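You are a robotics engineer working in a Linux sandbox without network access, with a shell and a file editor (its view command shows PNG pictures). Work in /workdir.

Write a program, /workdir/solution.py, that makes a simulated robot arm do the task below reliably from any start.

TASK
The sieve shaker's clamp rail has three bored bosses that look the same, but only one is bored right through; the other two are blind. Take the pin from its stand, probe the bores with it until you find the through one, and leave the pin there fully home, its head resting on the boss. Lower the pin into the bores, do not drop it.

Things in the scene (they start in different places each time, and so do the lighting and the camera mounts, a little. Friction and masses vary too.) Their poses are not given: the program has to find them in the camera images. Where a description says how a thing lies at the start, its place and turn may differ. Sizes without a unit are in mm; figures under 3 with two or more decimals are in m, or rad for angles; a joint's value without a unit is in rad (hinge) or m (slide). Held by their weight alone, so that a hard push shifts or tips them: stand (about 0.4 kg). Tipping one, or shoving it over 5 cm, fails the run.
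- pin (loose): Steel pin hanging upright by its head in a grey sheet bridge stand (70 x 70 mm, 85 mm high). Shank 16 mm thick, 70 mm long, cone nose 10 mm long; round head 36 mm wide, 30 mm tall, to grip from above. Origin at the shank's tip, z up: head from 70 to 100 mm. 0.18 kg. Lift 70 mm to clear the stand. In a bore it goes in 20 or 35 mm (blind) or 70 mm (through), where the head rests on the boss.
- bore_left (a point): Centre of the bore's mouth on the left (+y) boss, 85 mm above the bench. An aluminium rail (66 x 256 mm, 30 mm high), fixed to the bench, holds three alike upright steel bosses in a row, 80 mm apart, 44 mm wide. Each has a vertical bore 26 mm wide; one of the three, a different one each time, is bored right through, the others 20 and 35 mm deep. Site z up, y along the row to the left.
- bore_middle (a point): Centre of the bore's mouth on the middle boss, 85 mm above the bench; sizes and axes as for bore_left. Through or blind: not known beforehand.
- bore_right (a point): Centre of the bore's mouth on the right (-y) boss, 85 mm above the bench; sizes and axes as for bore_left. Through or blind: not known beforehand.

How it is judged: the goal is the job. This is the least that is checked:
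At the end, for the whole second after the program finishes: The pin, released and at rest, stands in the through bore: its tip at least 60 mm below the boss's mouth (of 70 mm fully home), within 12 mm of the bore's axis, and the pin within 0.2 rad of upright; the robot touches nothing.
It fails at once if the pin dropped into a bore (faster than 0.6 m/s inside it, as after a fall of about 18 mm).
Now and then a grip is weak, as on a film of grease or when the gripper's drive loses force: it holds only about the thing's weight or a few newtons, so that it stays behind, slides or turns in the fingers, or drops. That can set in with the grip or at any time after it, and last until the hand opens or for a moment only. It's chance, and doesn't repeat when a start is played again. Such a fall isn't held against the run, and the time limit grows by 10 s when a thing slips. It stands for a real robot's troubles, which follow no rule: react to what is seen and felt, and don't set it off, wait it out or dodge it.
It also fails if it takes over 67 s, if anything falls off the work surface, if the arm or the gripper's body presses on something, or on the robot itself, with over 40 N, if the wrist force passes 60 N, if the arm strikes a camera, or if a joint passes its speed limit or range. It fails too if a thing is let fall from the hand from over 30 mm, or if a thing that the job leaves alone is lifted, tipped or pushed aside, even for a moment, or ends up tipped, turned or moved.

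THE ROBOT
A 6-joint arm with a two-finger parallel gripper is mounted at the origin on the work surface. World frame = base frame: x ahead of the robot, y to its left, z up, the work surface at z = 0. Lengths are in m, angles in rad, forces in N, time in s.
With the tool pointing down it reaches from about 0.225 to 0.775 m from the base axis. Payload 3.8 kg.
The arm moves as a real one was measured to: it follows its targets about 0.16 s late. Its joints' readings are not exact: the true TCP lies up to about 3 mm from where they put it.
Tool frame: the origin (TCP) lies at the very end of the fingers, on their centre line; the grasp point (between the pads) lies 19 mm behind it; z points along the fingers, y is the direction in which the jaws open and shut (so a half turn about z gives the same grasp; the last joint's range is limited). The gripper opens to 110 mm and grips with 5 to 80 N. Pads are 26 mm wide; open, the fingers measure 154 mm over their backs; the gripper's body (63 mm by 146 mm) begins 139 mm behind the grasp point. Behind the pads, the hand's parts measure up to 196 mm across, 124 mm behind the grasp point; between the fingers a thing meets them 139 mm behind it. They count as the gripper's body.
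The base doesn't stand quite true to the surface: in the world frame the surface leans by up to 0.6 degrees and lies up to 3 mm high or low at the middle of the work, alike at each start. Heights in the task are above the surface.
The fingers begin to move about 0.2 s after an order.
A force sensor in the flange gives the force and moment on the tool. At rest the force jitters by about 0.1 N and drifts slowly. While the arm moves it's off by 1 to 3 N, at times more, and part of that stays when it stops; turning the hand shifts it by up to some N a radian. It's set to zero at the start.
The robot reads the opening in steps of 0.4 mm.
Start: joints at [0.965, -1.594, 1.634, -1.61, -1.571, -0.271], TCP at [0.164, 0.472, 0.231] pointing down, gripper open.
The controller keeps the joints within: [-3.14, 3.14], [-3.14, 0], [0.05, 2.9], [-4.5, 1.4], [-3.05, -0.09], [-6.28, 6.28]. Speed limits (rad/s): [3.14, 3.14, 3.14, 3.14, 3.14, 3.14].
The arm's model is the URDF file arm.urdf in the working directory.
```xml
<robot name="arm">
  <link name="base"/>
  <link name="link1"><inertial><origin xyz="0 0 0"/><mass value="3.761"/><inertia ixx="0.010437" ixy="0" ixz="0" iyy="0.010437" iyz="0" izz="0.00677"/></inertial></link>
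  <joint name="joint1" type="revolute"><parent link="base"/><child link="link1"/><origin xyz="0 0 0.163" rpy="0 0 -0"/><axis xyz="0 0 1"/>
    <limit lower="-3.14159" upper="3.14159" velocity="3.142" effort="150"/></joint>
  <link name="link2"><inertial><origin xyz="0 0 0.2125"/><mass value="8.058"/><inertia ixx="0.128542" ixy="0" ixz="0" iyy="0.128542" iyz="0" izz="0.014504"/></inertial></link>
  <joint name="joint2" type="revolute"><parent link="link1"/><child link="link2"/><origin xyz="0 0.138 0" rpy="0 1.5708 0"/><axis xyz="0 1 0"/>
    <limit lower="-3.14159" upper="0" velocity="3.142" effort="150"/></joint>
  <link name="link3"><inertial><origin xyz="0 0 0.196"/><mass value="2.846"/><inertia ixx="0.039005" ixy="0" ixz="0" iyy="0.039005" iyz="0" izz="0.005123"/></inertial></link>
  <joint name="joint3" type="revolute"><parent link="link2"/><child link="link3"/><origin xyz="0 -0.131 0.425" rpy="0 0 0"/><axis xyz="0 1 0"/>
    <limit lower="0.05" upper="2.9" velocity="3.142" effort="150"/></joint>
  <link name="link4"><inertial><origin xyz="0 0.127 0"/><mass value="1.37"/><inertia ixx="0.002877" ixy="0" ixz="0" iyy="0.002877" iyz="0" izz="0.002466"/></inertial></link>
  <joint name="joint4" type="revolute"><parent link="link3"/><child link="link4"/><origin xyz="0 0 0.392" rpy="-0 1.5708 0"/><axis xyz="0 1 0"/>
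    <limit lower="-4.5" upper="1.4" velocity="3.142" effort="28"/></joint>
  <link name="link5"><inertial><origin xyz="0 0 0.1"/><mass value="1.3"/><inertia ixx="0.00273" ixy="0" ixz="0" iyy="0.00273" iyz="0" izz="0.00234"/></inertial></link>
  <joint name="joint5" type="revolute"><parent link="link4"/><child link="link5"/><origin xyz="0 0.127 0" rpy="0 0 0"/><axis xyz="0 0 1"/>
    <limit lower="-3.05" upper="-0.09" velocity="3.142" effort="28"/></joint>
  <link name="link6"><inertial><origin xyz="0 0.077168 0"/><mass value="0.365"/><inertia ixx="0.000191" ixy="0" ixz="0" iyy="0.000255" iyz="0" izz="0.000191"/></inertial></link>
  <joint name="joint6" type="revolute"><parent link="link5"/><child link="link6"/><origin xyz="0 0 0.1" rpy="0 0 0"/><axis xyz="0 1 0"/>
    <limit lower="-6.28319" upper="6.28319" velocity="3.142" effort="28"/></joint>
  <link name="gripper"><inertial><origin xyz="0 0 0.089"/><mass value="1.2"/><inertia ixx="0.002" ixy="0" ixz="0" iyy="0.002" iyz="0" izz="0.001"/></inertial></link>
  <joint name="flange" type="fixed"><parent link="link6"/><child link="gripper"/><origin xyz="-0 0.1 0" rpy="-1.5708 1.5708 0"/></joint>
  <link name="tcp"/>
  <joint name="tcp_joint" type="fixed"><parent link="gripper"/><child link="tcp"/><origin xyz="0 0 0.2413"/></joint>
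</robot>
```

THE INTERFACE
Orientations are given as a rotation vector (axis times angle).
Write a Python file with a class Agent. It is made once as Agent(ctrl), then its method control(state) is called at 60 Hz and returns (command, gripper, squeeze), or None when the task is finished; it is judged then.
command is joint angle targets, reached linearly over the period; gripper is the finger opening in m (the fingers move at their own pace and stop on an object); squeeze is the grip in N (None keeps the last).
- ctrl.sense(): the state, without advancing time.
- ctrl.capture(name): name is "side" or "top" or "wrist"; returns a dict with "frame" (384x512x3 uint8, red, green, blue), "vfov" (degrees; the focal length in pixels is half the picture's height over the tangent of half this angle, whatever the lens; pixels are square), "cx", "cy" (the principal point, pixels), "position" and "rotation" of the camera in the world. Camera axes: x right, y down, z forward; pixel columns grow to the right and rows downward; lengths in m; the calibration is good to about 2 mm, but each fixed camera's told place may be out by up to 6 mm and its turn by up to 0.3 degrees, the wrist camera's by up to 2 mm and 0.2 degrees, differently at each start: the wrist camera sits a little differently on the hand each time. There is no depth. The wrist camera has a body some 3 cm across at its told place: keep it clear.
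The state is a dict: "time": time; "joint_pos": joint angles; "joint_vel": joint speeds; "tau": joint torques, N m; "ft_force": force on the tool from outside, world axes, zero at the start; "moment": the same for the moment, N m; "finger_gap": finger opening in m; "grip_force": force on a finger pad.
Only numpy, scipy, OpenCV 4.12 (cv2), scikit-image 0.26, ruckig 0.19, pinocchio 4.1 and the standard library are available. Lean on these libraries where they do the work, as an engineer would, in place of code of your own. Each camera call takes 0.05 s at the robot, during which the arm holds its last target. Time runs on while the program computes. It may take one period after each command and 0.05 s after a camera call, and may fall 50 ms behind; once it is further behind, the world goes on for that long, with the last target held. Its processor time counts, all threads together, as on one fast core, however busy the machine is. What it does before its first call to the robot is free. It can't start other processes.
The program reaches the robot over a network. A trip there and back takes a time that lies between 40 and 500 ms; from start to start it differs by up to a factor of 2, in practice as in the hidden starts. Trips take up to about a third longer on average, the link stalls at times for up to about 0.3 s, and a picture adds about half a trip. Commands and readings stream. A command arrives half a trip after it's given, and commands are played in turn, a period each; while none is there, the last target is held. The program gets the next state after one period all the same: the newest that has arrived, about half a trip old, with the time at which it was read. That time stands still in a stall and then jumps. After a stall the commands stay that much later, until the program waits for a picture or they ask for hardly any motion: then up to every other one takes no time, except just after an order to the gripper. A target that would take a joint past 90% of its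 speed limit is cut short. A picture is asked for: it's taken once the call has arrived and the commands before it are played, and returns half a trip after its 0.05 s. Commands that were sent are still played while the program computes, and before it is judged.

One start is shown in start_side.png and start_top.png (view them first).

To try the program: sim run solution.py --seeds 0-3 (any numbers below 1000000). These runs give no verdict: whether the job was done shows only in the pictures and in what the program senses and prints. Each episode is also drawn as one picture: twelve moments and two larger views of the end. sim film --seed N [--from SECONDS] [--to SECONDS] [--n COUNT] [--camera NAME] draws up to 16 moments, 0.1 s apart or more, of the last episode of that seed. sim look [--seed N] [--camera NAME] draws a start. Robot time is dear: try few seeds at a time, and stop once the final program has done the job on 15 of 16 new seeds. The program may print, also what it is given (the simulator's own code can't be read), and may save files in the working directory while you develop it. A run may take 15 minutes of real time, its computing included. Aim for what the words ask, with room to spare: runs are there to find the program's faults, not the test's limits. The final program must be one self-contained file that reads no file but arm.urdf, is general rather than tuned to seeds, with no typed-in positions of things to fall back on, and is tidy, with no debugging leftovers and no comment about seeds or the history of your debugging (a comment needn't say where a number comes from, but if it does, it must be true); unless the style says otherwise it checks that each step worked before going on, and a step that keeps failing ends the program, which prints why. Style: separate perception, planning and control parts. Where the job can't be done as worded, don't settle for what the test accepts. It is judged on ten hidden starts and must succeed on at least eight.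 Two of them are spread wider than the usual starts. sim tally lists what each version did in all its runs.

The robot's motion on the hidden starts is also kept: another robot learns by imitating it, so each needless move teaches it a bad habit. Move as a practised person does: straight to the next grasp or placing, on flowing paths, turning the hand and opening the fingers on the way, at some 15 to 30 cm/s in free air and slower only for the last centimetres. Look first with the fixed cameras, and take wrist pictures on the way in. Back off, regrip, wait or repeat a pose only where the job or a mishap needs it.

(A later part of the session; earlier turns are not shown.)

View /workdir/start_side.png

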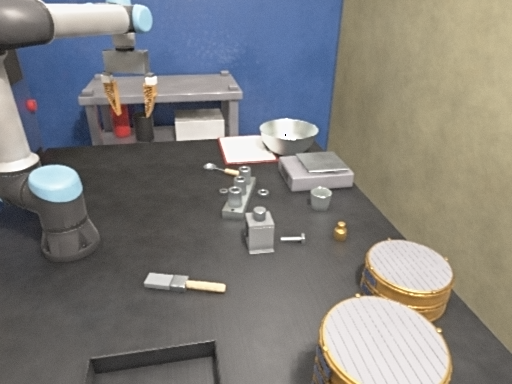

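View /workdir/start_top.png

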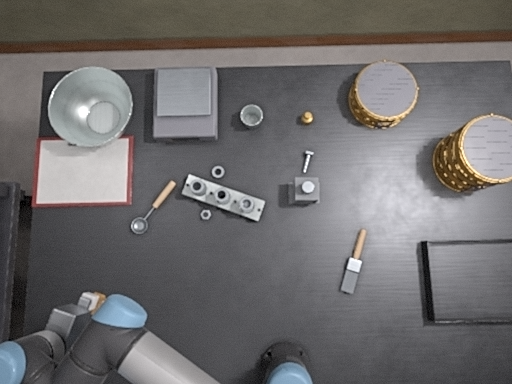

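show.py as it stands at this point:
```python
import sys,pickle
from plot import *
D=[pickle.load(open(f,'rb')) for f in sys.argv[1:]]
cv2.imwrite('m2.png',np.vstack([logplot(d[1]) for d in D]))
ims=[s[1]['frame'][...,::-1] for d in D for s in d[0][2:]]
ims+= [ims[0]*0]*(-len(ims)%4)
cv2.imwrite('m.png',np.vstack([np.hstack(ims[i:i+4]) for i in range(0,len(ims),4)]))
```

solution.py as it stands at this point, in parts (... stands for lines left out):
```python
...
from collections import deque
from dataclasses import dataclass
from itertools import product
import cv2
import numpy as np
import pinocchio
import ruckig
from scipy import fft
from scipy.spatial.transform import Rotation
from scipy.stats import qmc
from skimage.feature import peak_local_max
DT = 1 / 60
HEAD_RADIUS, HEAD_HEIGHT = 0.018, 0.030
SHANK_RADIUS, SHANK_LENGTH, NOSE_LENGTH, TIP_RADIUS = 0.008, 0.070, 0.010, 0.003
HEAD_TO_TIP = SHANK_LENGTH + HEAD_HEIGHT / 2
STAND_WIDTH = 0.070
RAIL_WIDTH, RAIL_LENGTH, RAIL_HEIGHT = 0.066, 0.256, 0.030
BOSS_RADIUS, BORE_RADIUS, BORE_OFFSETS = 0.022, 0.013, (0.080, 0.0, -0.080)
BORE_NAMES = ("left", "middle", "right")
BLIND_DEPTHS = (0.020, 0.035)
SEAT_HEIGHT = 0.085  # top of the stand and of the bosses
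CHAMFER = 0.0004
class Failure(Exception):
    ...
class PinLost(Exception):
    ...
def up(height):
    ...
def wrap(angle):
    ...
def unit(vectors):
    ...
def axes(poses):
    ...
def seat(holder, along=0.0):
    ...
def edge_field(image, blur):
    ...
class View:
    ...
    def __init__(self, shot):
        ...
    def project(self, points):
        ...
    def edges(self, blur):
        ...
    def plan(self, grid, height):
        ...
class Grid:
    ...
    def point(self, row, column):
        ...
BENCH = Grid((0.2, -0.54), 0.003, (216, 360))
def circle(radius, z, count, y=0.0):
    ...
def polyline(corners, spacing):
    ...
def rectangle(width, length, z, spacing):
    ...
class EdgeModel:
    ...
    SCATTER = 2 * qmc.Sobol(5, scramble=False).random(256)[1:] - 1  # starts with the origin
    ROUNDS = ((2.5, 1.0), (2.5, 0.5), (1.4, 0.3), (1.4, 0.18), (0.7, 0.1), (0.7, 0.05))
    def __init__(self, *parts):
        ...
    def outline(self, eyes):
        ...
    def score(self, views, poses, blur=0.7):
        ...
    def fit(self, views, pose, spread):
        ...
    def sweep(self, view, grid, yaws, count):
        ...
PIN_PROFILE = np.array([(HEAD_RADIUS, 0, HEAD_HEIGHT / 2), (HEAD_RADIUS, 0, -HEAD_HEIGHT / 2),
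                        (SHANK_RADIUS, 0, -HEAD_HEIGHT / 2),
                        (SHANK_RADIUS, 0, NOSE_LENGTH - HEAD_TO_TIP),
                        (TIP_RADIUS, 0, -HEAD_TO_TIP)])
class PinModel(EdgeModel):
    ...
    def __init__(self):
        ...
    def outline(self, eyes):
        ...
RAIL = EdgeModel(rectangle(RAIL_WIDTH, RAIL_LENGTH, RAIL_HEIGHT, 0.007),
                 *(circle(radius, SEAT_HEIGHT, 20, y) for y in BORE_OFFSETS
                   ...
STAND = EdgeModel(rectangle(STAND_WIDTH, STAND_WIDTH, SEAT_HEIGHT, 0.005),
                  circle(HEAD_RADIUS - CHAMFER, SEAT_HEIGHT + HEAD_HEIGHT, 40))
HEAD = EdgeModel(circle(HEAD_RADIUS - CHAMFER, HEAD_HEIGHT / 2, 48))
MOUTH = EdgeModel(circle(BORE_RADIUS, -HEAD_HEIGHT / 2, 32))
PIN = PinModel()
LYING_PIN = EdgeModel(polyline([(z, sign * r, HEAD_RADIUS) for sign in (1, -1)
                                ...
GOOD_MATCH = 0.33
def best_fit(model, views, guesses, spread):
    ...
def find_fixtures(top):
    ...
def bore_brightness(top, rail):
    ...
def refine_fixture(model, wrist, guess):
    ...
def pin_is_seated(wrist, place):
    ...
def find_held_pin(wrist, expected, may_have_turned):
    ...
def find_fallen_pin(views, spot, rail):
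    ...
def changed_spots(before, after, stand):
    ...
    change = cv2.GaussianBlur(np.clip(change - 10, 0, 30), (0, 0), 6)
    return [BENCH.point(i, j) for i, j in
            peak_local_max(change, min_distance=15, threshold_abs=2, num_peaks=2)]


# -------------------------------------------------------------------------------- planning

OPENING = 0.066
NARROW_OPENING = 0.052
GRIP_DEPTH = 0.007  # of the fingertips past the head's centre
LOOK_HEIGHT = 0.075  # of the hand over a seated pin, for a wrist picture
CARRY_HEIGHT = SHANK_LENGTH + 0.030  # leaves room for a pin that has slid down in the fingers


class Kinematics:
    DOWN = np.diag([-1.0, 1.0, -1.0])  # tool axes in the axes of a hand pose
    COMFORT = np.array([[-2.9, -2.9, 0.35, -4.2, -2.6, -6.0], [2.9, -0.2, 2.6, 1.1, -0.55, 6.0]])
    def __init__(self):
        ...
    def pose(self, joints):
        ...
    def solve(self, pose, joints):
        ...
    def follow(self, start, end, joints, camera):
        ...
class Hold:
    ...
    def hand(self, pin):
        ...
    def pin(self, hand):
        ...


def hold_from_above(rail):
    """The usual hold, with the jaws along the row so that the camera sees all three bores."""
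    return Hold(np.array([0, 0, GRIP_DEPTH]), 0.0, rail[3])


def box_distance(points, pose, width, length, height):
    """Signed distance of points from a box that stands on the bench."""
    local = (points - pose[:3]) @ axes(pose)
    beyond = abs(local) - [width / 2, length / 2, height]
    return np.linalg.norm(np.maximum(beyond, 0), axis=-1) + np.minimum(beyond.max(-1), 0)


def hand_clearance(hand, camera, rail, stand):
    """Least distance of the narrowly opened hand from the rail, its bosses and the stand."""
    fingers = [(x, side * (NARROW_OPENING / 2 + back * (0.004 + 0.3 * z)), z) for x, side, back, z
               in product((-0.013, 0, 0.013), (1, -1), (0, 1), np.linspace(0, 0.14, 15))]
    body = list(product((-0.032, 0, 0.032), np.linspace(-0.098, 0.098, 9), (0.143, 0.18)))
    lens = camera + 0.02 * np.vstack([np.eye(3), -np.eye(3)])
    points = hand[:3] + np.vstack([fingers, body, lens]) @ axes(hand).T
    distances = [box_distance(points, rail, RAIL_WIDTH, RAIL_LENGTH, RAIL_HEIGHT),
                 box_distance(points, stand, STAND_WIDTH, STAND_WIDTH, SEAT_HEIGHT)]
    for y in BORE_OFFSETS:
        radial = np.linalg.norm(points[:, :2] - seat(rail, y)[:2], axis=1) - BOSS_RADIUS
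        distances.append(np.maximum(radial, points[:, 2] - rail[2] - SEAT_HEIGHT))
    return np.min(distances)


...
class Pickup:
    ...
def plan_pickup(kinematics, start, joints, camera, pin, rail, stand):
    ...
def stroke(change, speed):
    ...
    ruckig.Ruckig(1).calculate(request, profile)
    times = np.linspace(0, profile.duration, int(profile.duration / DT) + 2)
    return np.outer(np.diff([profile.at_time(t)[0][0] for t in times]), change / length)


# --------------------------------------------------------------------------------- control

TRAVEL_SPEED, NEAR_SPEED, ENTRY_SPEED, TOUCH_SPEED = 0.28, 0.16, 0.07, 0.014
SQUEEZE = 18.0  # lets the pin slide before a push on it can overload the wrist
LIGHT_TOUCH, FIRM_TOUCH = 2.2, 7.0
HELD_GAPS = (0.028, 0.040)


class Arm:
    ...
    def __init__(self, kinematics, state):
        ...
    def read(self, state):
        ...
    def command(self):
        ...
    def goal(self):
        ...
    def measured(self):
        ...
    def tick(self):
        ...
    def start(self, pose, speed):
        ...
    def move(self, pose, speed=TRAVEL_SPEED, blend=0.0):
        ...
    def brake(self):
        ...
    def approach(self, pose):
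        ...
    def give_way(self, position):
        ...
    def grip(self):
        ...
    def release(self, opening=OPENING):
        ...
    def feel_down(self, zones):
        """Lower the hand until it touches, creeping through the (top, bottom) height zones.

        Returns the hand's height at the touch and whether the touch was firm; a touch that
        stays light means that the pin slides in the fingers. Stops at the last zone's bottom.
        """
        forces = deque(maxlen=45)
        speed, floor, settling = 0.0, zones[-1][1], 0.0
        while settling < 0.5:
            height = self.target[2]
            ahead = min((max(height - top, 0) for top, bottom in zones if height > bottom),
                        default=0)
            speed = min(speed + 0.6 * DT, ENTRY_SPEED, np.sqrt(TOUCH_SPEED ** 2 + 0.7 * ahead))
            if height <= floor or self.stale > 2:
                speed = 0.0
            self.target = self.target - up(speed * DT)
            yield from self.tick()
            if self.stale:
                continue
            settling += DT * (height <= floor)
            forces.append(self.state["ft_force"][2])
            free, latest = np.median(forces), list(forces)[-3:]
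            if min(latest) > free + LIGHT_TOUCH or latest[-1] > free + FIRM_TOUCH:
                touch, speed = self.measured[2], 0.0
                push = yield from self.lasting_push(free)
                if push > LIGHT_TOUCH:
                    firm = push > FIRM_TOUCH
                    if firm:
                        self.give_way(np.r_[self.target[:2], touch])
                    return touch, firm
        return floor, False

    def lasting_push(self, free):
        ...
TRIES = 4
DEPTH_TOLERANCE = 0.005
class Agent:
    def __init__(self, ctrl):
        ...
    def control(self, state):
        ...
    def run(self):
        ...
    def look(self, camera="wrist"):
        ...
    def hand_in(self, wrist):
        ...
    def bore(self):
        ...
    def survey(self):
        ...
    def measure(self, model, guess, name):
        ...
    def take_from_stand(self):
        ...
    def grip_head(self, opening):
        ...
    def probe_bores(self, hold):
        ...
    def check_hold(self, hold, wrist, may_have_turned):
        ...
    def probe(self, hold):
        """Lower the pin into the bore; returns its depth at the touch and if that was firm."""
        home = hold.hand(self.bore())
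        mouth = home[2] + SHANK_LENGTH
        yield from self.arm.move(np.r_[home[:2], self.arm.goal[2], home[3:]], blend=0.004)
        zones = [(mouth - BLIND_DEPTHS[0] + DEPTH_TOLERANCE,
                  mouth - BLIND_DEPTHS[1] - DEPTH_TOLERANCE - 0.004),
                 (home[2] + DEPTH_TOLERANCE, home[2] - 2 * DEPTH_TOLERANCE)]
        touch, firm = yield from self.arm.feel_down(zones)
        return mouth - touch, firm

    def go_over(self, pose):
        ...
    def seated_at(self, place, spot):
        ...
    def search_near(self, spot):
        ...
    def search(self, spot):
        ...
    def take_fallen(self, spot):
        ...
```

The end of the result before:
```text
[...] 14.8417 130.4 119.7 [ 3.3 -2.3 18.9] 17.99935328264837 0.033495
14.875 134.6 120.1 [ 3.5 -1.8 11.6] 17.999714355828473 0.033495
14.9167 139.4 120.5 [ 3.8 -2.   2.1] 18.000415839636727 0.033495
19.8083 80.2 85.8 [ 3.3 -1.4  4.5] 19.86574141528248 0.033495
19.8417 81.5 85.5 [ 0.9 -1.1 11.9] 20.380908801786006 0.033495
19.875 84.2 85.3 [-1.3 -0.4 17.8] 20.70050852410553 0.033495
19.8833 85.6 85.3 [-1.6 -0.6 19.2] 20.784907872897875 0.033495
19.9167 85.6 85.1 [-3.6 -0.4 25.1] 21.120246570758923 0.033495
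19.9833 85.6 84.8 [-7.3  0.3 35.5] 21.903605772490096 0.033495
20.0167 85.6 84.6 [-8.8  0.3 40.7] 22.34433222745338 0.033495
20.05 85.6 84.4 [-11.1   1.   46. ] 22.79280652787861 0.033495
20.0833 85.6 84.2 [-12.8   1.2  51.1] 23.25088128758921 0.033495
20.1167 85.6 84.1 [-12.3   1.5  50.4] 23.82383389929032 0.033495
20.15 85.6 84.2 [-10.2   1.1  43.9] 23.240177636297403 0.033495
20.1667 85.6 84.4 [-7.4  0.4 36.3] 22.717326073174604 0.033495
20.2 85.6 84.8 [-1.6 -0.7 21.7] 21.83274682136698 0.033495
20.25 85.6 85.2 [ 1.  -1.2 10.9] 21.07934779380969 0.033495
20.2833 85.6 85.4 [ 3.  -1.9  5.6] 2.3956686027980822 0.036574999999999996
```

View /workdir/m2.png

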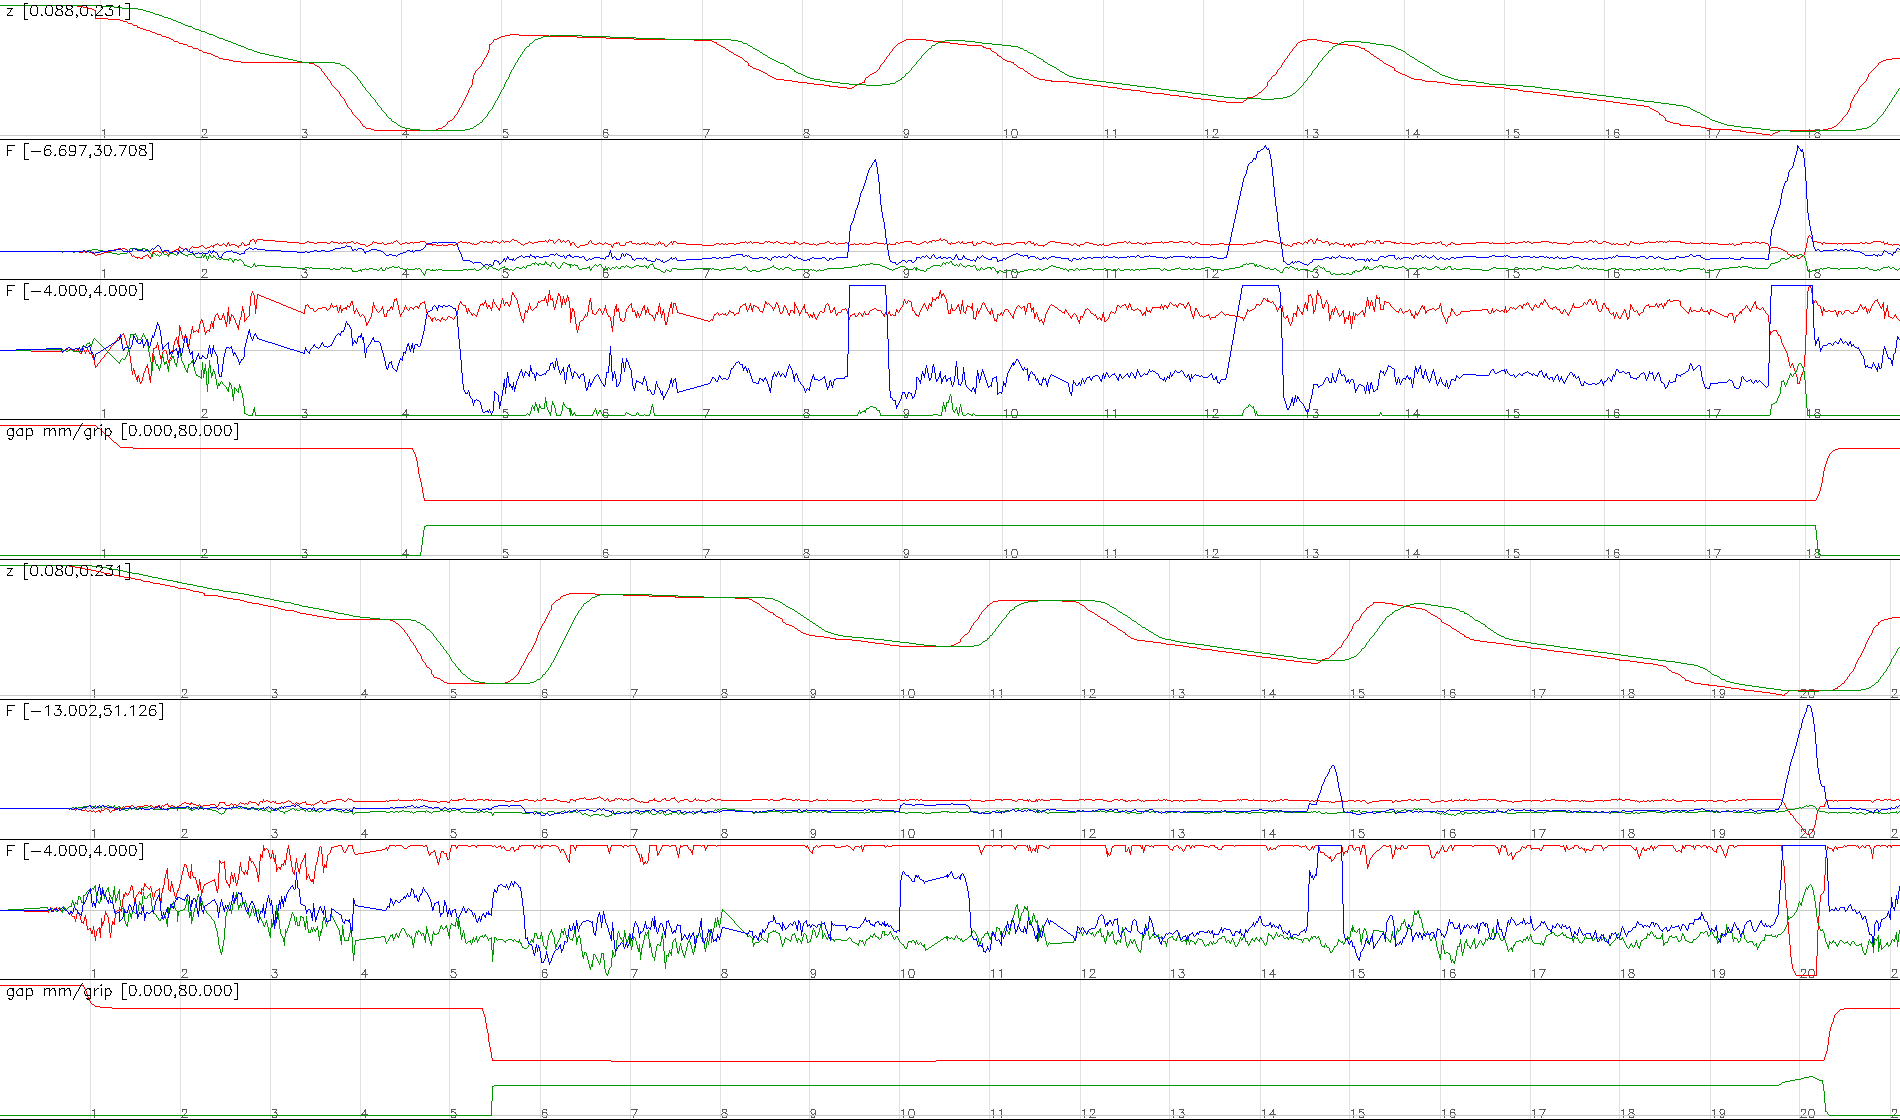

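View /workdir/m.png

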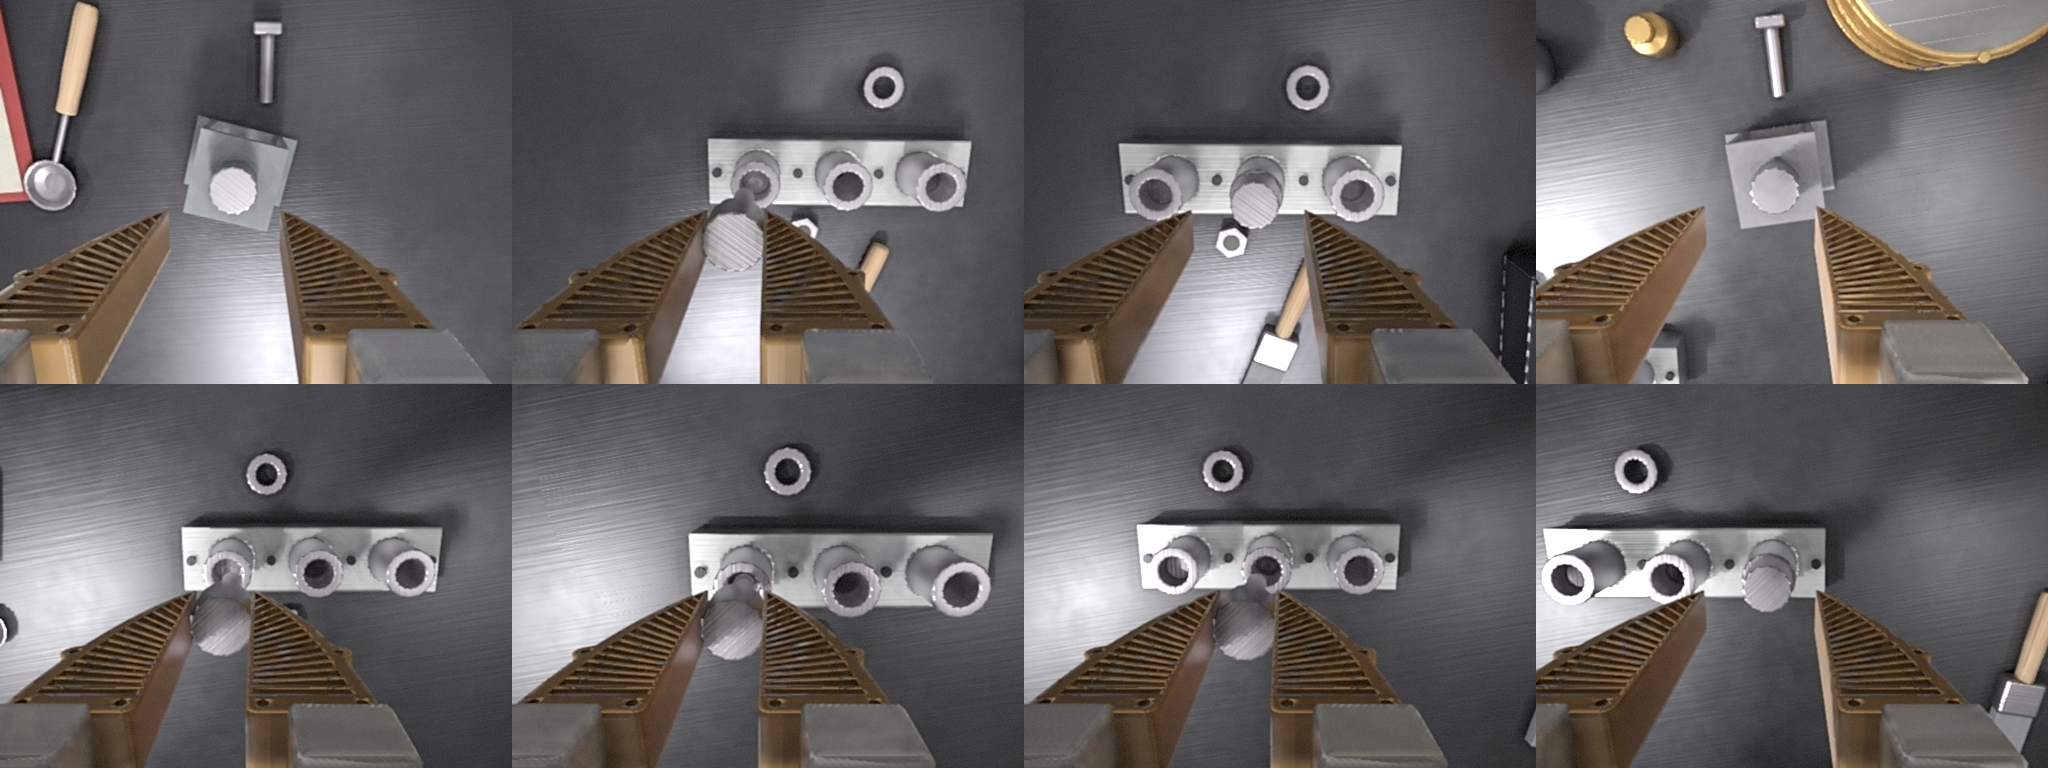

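```bash
cd /workdir; python3 - <<'E'
s=open('solution.py').read()
def r(a,b):
    global s
    assert s.count(a)==1,a
    s=s.replace(a,b)
r("GRIP_DEPTH = 0.007","GRIP_DEPTH = 0.005")
r("TRAVEL_SPEED, NEAR_SPEED, ENTRY_SPEED, TOUCH_SPEED = 0.28, 0.16, 0.07, 0.014","TRAVEL_SPEED, NEAR_SPEED, ENTRY_SPEED = 0.28, 0.16, 0.08\nPROBE_SPEED, SEAT_SPEED = 0.014, 0.007")
r("creeping through the (top, bottom) height zones.","creeping through the (top, bottom, speed) zones.")
r("""            ahead = min((max(height - top, 0) for top, bottom in zones if height > bottom),
                        default=0)
            speed = min(speed + 0.6 * DT, ENTRY_SPEED, np.sqrt(TOUCH_SPEED ** 2 + 0.7 * ahead))
            if height <= floor or self.stale > 2:
                speed = 0.0
""","""            allowed = min((np.sqrt(creep ** 2 + 0.6 * max(height - top, 0))
                           for top, bottom, creep in zones if height > bottom), default=0)
            speed = 0.0 if self.stale > 2 else min(speed + 0.6 * DT, ENTRY_SPEED, allowed)
""")
r("""        zones = [(mouth - BLIND_DEPTHS[0] + DEPTH_TOLERANCE,
                  mouth - BLIND_DEPTHS[1] - DEPTH_TOLERANCE - 0.004),
                 (home[2] + DEPTH_TOLERANCE, home[2] - 2 * DEPTH_TOLERANCE)]
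        touch, firm = yield from self.arm.feel_down(zones)
        return mouth - touch, firm
""","""        touch, firm = yield from self.arm.feel_down(probe_zones(home, self.rail))
        return home[2] + SHANK_LENGTH - touch, firm
""")
r("        mouth = home[2] + SHANK_LENGTH\n","")
r("TRAVEL_SPEED, NEAR_SPEED, ENTRY_SPEED = 0.28, 0.16, 0.08\nPROBE_SPEED, SEAT_SPEED = 0.014, 0.007\n","")
r("\nOPENING = 0.066\n","\nTRAVEL_SPEED, NEAR_SPEED, ENTRY_SPEED = 0.28, 0.16, 0.08\nPROBE_SPEED, SEAT_SPEED = 0.014, 0.007\nOPENING = 0.066\n")
r("def box_distance(",'''def probe_zones(home, rail):
    """Hand heights (top, bottom) between which a touch is to be expected, each with its speed.

    The zones reach further down than up, because the target runs ahead of what is felt.
    """
    shallow, deep = home[2] + SHANK_LENGTH - np.array(BLIND_DEPTHS)
    fingers_on_boss = rail[2] + SEAT_HEIGHT + PAD_WIDTH / 2 * abs(np.sin(home[4]))
    return [(shallow + 0.004, deep - 0.008, PROBE_SPEED),
            (max(home[2], fingers_on_boss) + 0.004, home[2] - 0.010, SEAT_SPEED)]


def box_distance(''')
r("NARROW_OPENING = 0.052\n","NARROW_OPENING = 0.052\nPAD_WIDTH = 0.026\n")
r("""    fingers = [(x, side * (NARROW_OPENING / 2 + back * (0.004 + 0.3 * z)), z) for x, side, back, z
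               in product((-0.013, 0, 0.013), (1, -1), (0, 1), np.linspace(0, 0.14, 15))]""",
"""    fingers = [(x * PAD_WIDTH / 2, side * (NARROW_OPENING / 2 + back * (0.004 + 0.3 * z)), z)
               for x, side, back, z
               in product((-1, 0, 1), (1, -1), (0, 1), np.linspace(0, 0.14, 15))]""")
open('solution.py','w').write(s)
E
cat > drop.py <<'E'
class Agent(Agent):
    n=0
    def control(s,st):
        r=super().control(st)
        if r is not None and s.n<22 and (s.n or (s.arm.holding and np.linalg.norm(s.arm.target[:2]-s.stand[:2])>DROP)):
            s.n+=1; return r[0],0.04,r[2]
        return r
_pp=plan_pickup
def plan_pickup(*a):
    t=_t.process_time(); r=_pp(*a); print('  pin',a[4],'plan',r and (r.grasp,r.hold),_t.process_time()-t); return r
E
. mk.sh; mk "TAG='b';VERB=0;REV=0;DROP=0.03" drop.py; sim run dev.py --seeds 7-10; python3 show.py data/rb_*
```

View /workdir/m.png

```text
seed 7: ran (20.01 s, 0.64 s of it while the program computed)
  peaks (forces smoothed over 0.04 s; joint_speed as a share of its limit): {'wrist_N': 3.09, 'joint_speed': 0.28}
  printed:
    data/rb_580_520.pkl bright [44. 47. 79.] rail [ 0.5804  0.1769 -0.2163] stand [ 0.5208 -0.1582]
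    The pin slipped out of the fingers.
      pin [0.5509 0.0048 0.0176 1.393  1.4473] plan (array([0.5512, 0.0063, 0.014 , 1.393 , 0.6096]), Hold(offset=array([-0.0033, -0.    ,  0.002 ]), tilt=np.float64(-0.8377580409572782), yaw=np.float64(1.3929977765954638))) 0.13585823699999988
    Giving up: the wrist camera doesn't see the rail.
      scores RAIL:0.73 STAND:0.67 STAND:0.36 STAND:0.30 STAND:0.63 STAND:0.65 PIN:0.66 PIN:0.66 PIN:0.39 PIN:0.39 RAIL:0.08 RAIL:0.12 RAIL:0.08 RAIL:0.10 RAIL:0.07 RAIL:0.10 RAIL:0.08 RAIL:0.08
seed 8: ran (21.13 s, 0.71 s of it while the program computed)
  peaks (forces smoothed over 0.04 s; joint_speed as a share of its limit): {'wrist_N': 3.04, 'joint_speed': 0.4}
  printed:
    data/rb_477_622.pkl bright [59. 93. 57.] rail [ 0.4776 -0.1478  0.2304] stand [0.6229 0.0929]
    The pin slipped out of the fingers.
      pin [ 0.5558 -0.0741  0.0188  4.3289  1.4376] plan (array([ 0.5552, -0.0755,  0.0153, -1.9543,  0.5998]), Hold(offset=array([-0.0033, -0.    ,  0.002 ]), tilt=np.float64(-0.8377580409572782), yaw=np.float64(-1.4307251766951805))) 0.18358816899999986
    Giving up: the wrist camera doesn't see the rail.
      scores RAIL:0.68 STAND:0.60 STAND:0.38 STAND:0.33 STAND:0.64 STAND:0.62 PIN:0.68 PIN:0.69 PIN:0.37 PIN:0.40 RAIL:0.09 RAIL:0.08 RAIL:0.11 RAIL:0.11 RAIL:0.11 RAIL:0.11 RAIL:0.11 RAIL:0.09
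seed 9: ran (26.01 s, 0.61 s of it while the program computed)
  peaks (forces smoothed over 0.04 s; joint_speed as a share of its limit): {'wrist_N': 36.61, 'joint_speed': 0.35}
  printed:
    data/rb_493_644.pkl bright [61. 65. 56.] rail [0.4931 0.2696 0.2138] stand [ 0.6449 -0.1577]
    The pin slipped out of the fingers.
      pin [0.5831 0.0003 0.0206 1.917  1.421 ] plan (array([0.5829, 0.0008, 0.0174, 1.917 , 0.7229]), Hold(offset=array([-0.0025, -0.    ,  0.002 ]), tilt=np.float64(-0.6981317007977318), yaw=np.float64(1.9169871771937625))) 0.13559025800000013
      hold [-8.1  0.2 -4.7] -0.718 t 18.275
      hold [ 3.6 -0.1  8.8] -0.718 t 21.8667
    The pin goes 40 mm into the right bore.
    Giving up: the wrist camera doesn't see the rail.
      scores RAIL:0.77 STAND:0.66 STAND:0.28 STAND:0.30 STAND:0.64 STAND:0.65 PIN:0.59 PIN:0.59 PIN:0.36 PIN:0.35 RAIL:0.41 RAIL:0.41 HEAD:0.58 PIN:0.45 HEAD:0.63 RAIL:0.14 RAIL:0.15 RAIL:0.13 RAIL:0.13 RAIL:0.13 RAIL:0.13 RAIL:0.12 RAIL:0.13
seed 10: ran (20.53 s, 0.62 s of it while the program computed)
  peaks (forces smoothed over 0.04 s; joint_speed as a share of its limit): {'wrist_N': 3.95, 'joint_speed': 0.38}
  printed:
    data/rb_568_517.pkl bright [66. 82. 57.] rail [ 0.5682 -0.2507 -0.278 ] stand [0.5174 0.1867]
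    The pin slipped out of the fingers.
      pin [0.5302 0.0149 0.0136 4.7389 1.4399] plan (array([ 0.5303,  0.0145,  0.0105, -1.5442,  0.7418]), Hold(offset=array([-0.0025, -0.    ,  0.002 ]), tilt=np.float64(-0.6981317007977318), yaw=np.float64(-1.5442494517948964))) 0.14887949300000014
    Giving up: the wrist camera doesn't see the rail.
      scores RAIL:0.69 STAND:0.59 STAND:0.27 STAND:0.27 STAND:0.55 STAND:0.57 PIN:0.51 PIN:0.39 PIN:0.34 PIN:0.32 RAIL:0.14 RAIL:0.16 RAIL:0.17 RAIL:0.19 RAIL:0.17 RAIL:0.18 RAIL:0.18 RAIL:0.19
seed 7 drawn, picture: /workdir/pics/film_25_7.png
seed 8 drawn, picture: /workdir/pics/film_25_8.png
seed 9 drawn, picture: /workdir/pics/film_25_9.png
seed 10 drawn, picture: /workdir/pics/film_25_10.png
4 run
```

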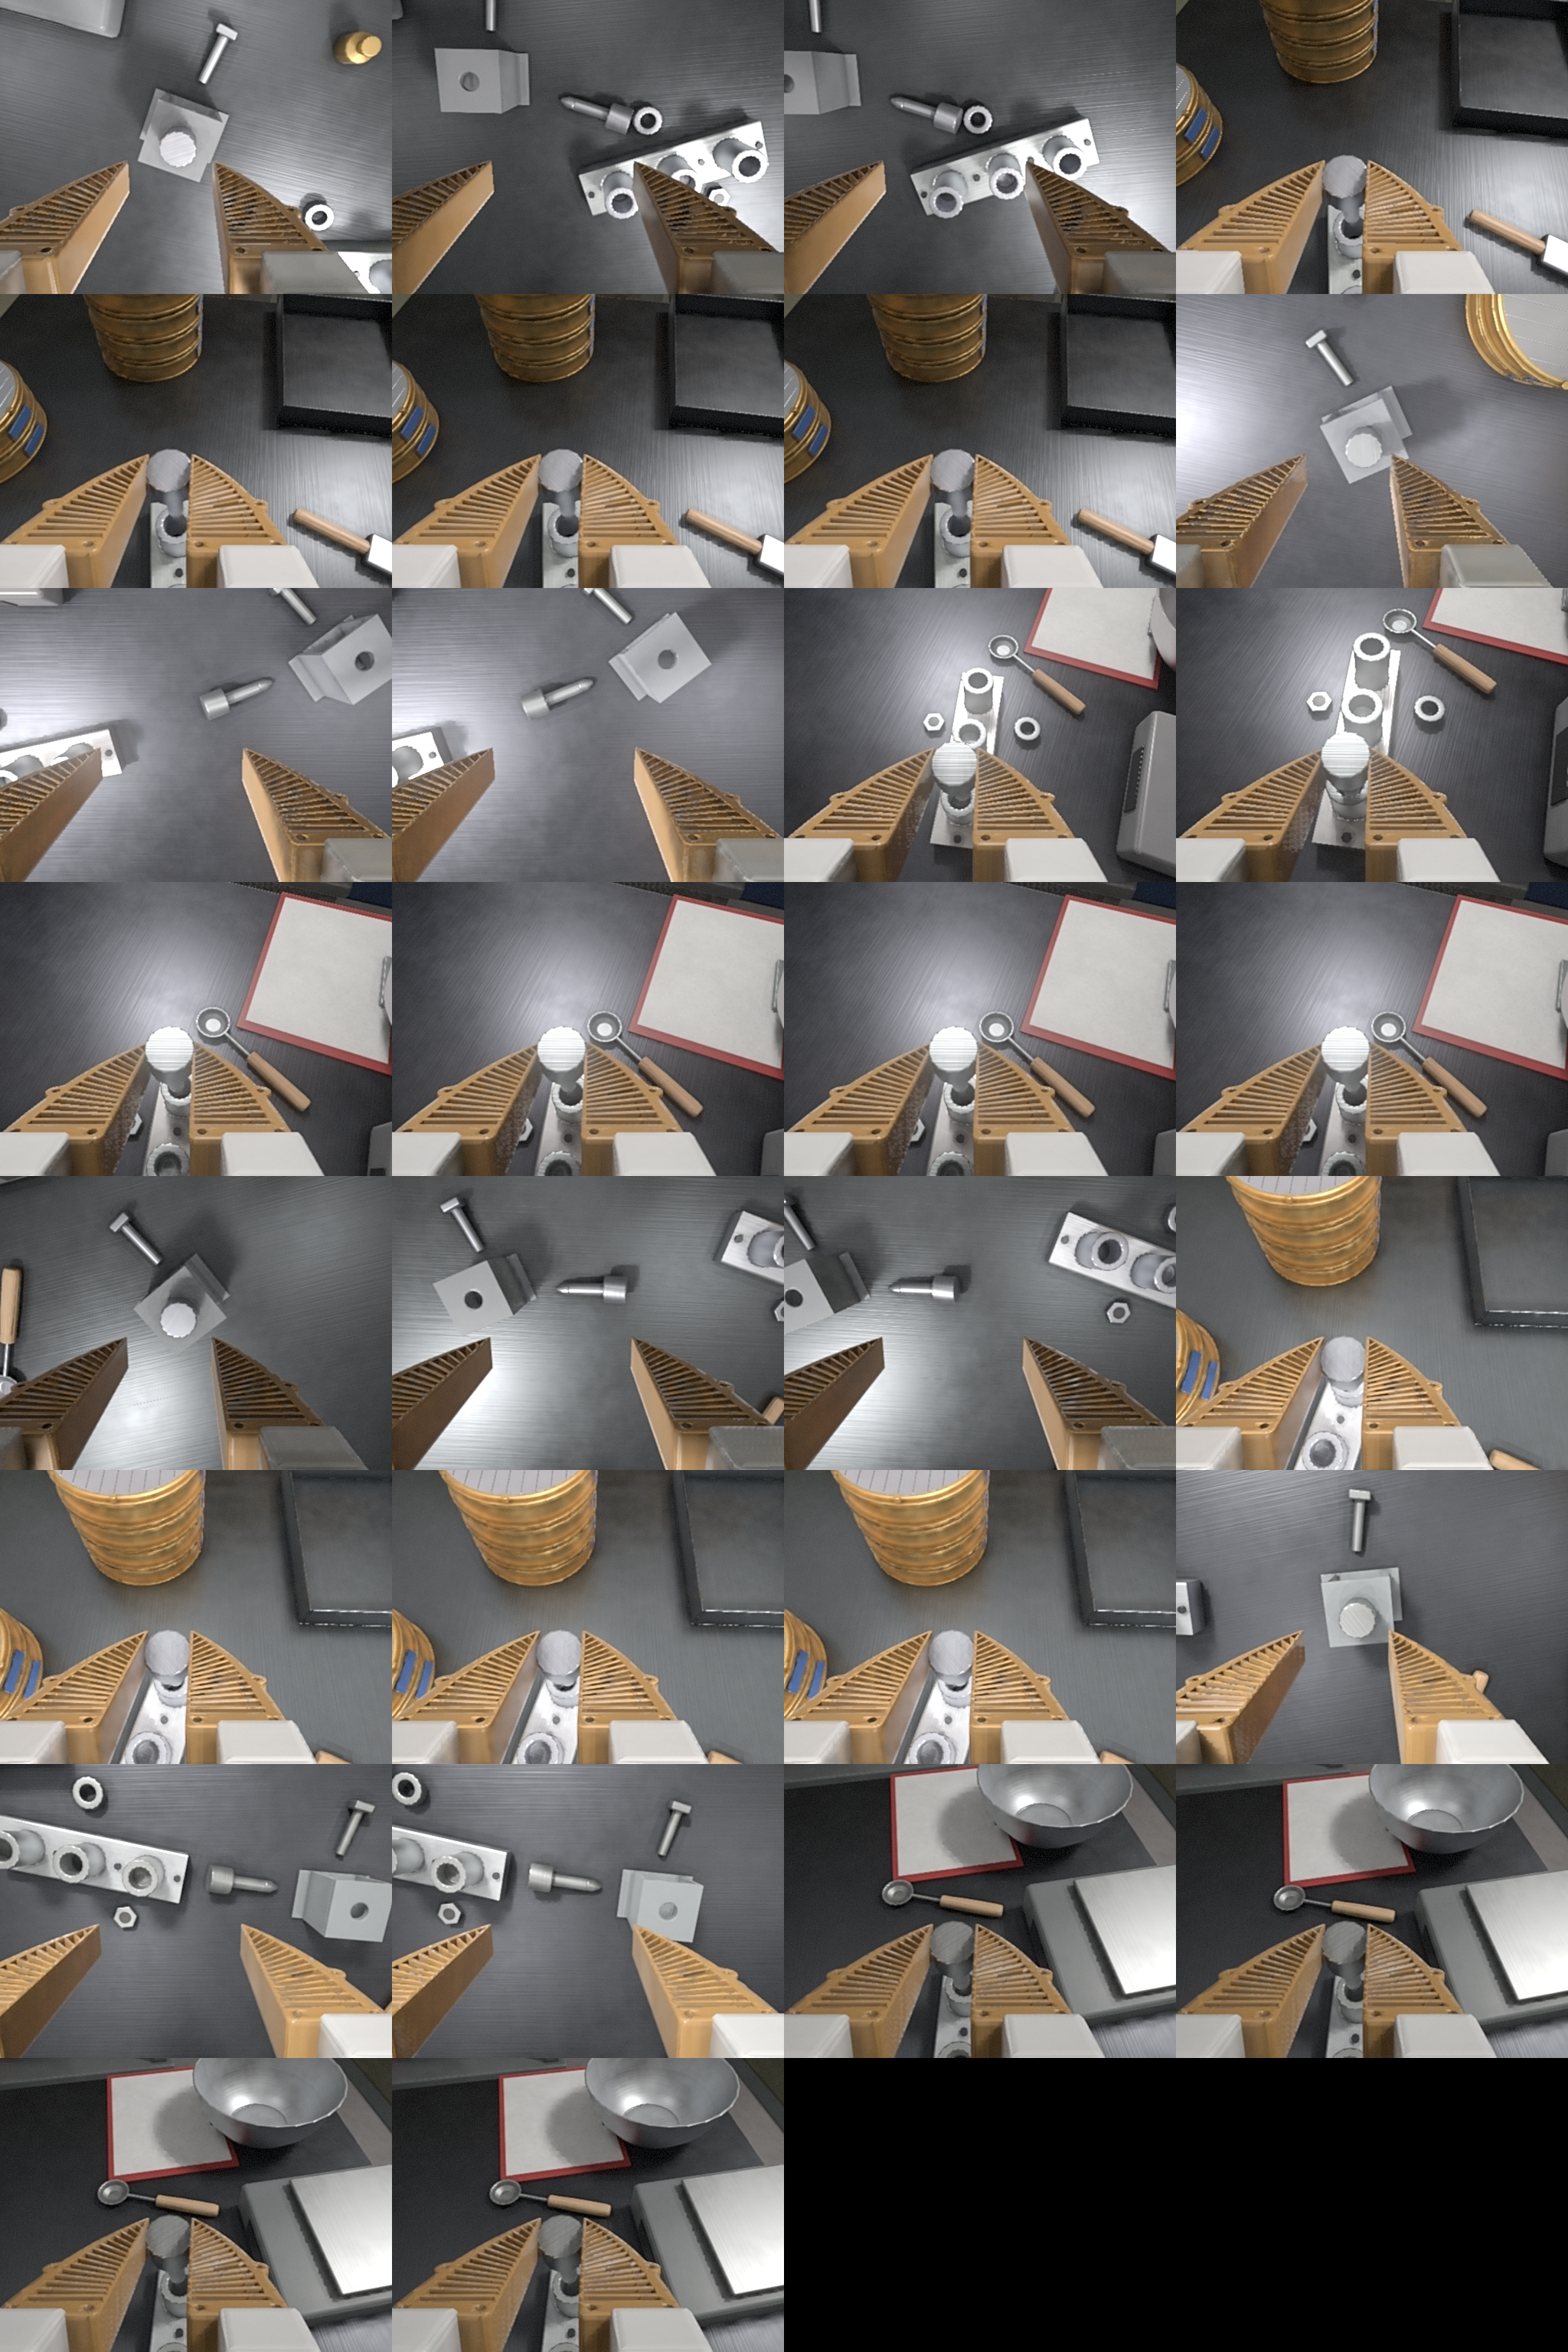

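```bash
cd /workdir; cat > t1.py <<'E'
from solution import *
import pickle,glob
np.set_printoptions(precision=4,suppress=True,linewidth=200)
BOSS=EdgeModel(circle(BORE_RADIUS,-.015,32),circle(BOSS_RADIUS-CHAMFER,-.015,32))
def draw(v,items,c,w=70,h=90,k=4):
    im=cv2.resize(v.image[...,::-1].astype(np.uint8),None,fx=k,fy=k,interpolation=cv2.INTER_CUBIC)
    for M,p,col in items:
        R=axes(p);P,S=M.outline(((v.eye-p[:3])@R)[None,None]);P=P.reshape(-1,3)[abs(S).reshape(-1,3).sum(1)>0]
        for u in (v.project(P@R.T+p[:3])+.5)*k-.5: cv2.circle(im,tuple(np.rint(u).astype(int)),1,col,-1)
    return cv2.getRectSubPix(im,(2*w*k,2*h*k),tuple(map(float,v.project(c)*k)))
if __name__=='__main__':
  K=Kinematics();A=[];B=[]
  for f in sorted(glob.glob('data/rb_*')):
    S,L,rail,stand,un,EV=pickle.load(open(f,'rb'));w=View(S[1][1]);p=S[1][2]
    cam=(w.eye-p[:3])@axes(p);ca=axes(p).T@w.rotation
    v=View(S[5][1]);hand=np.r_[v.eye-v.rotation@ca.T@cam,S[5][2][3:]]
    rail=EV[0][1];b=min((seat(rail,y) for y in BORE_OFFSETS),key=lambda b:np.linalg.norm(b[:2]-hand[:2]))
    q,s=BOSS.fit([v],b,[.014,.014,0,0,0]);print('boss',q-b,s)
    e=Hold(np.array([-.003,0,.002]),hand[4],0).pin(hand);_,ac,al=axes(e).T;sight=unit(v.eye-e[:3])
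    r,s=PIN.fit([v],e,[np.r_[.005*np.cross(sight,ac),0,0],np.r_[.003*ac,0,0],[0,0,0,0,.15]]);print(' pin',r-e,s)
    h,s=HEAD.fit([v],e,[np.r_[.005*np.cross(sight,ac),0,0],np.r_[.003*ac,0,0],np.r_[.01*sight,0,0]]);print(' head',h-e,s,(h-e)[:3]@sight)
    A.append(draw(v,[(BOSS,q,(0,0,255)),(PIN,r,(0,255,0))],e[:3]-[0,0,.04],w=55,h=80))
    p=max((x for x in EV[:10] if x[0]=='PIN'),key=lambda x:x[2])[1]
    B.append(draw(View(S[3][1]),[(PIN,p,(0,255,0))],p[:3]-.035*axes(p)[:,2],w=55,h=40))
  cv2.imwrite('m.png',np.vstack([np.hstack(A),np.hstack(B)]))
E
python3 t1.py
```

View /workdir/m.png

```text
boss [ 0.004   0.0033 -0.     -0.      0.    ] 0.25178099519925473
 pin [ 0.0015  0.003  -0.0014 -0.     -0.0223] 0.3750120449749732
 head [ 0.002  -0.0003 -0.009  -0.      0.    ] 0.5859260909111204 -0.008488387474863713
boss [-0.0048 -0.003  -0.      0.      0.    ] 0.3762399779331526
 pin [ 0.0011 -0.0006 -0.0003  0.     -0.0279] 0.39015971805367355
 head [-0.0024  0.0029 -0.0138  0.      0.    ] 0.6619163350198538 -0.01430574259653812
boss [ 0.0115 -0.011  -0.     -0.      0.    ] 0.21684646602618635
 pin [ 0.0012  0.0044 -0.0014  0.     -0.1389] 0.3457299930843926
 head [ 0.0023  0.0039 -0.0113  0.      0.    ] 0.6557194137491937 -0.009743257812513086
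boss [-0.0029  0.0015  0.      0.      0.    ] 0.16228277096114394
 pin [-0.003  -0.0036 -0.002   0.     -0.0675] 0.3310376926948412
 head [-0.0026 -0.0018 -0.0074  0.      0.    ] 0.5718896792790895 -0.0058209085783623256
```

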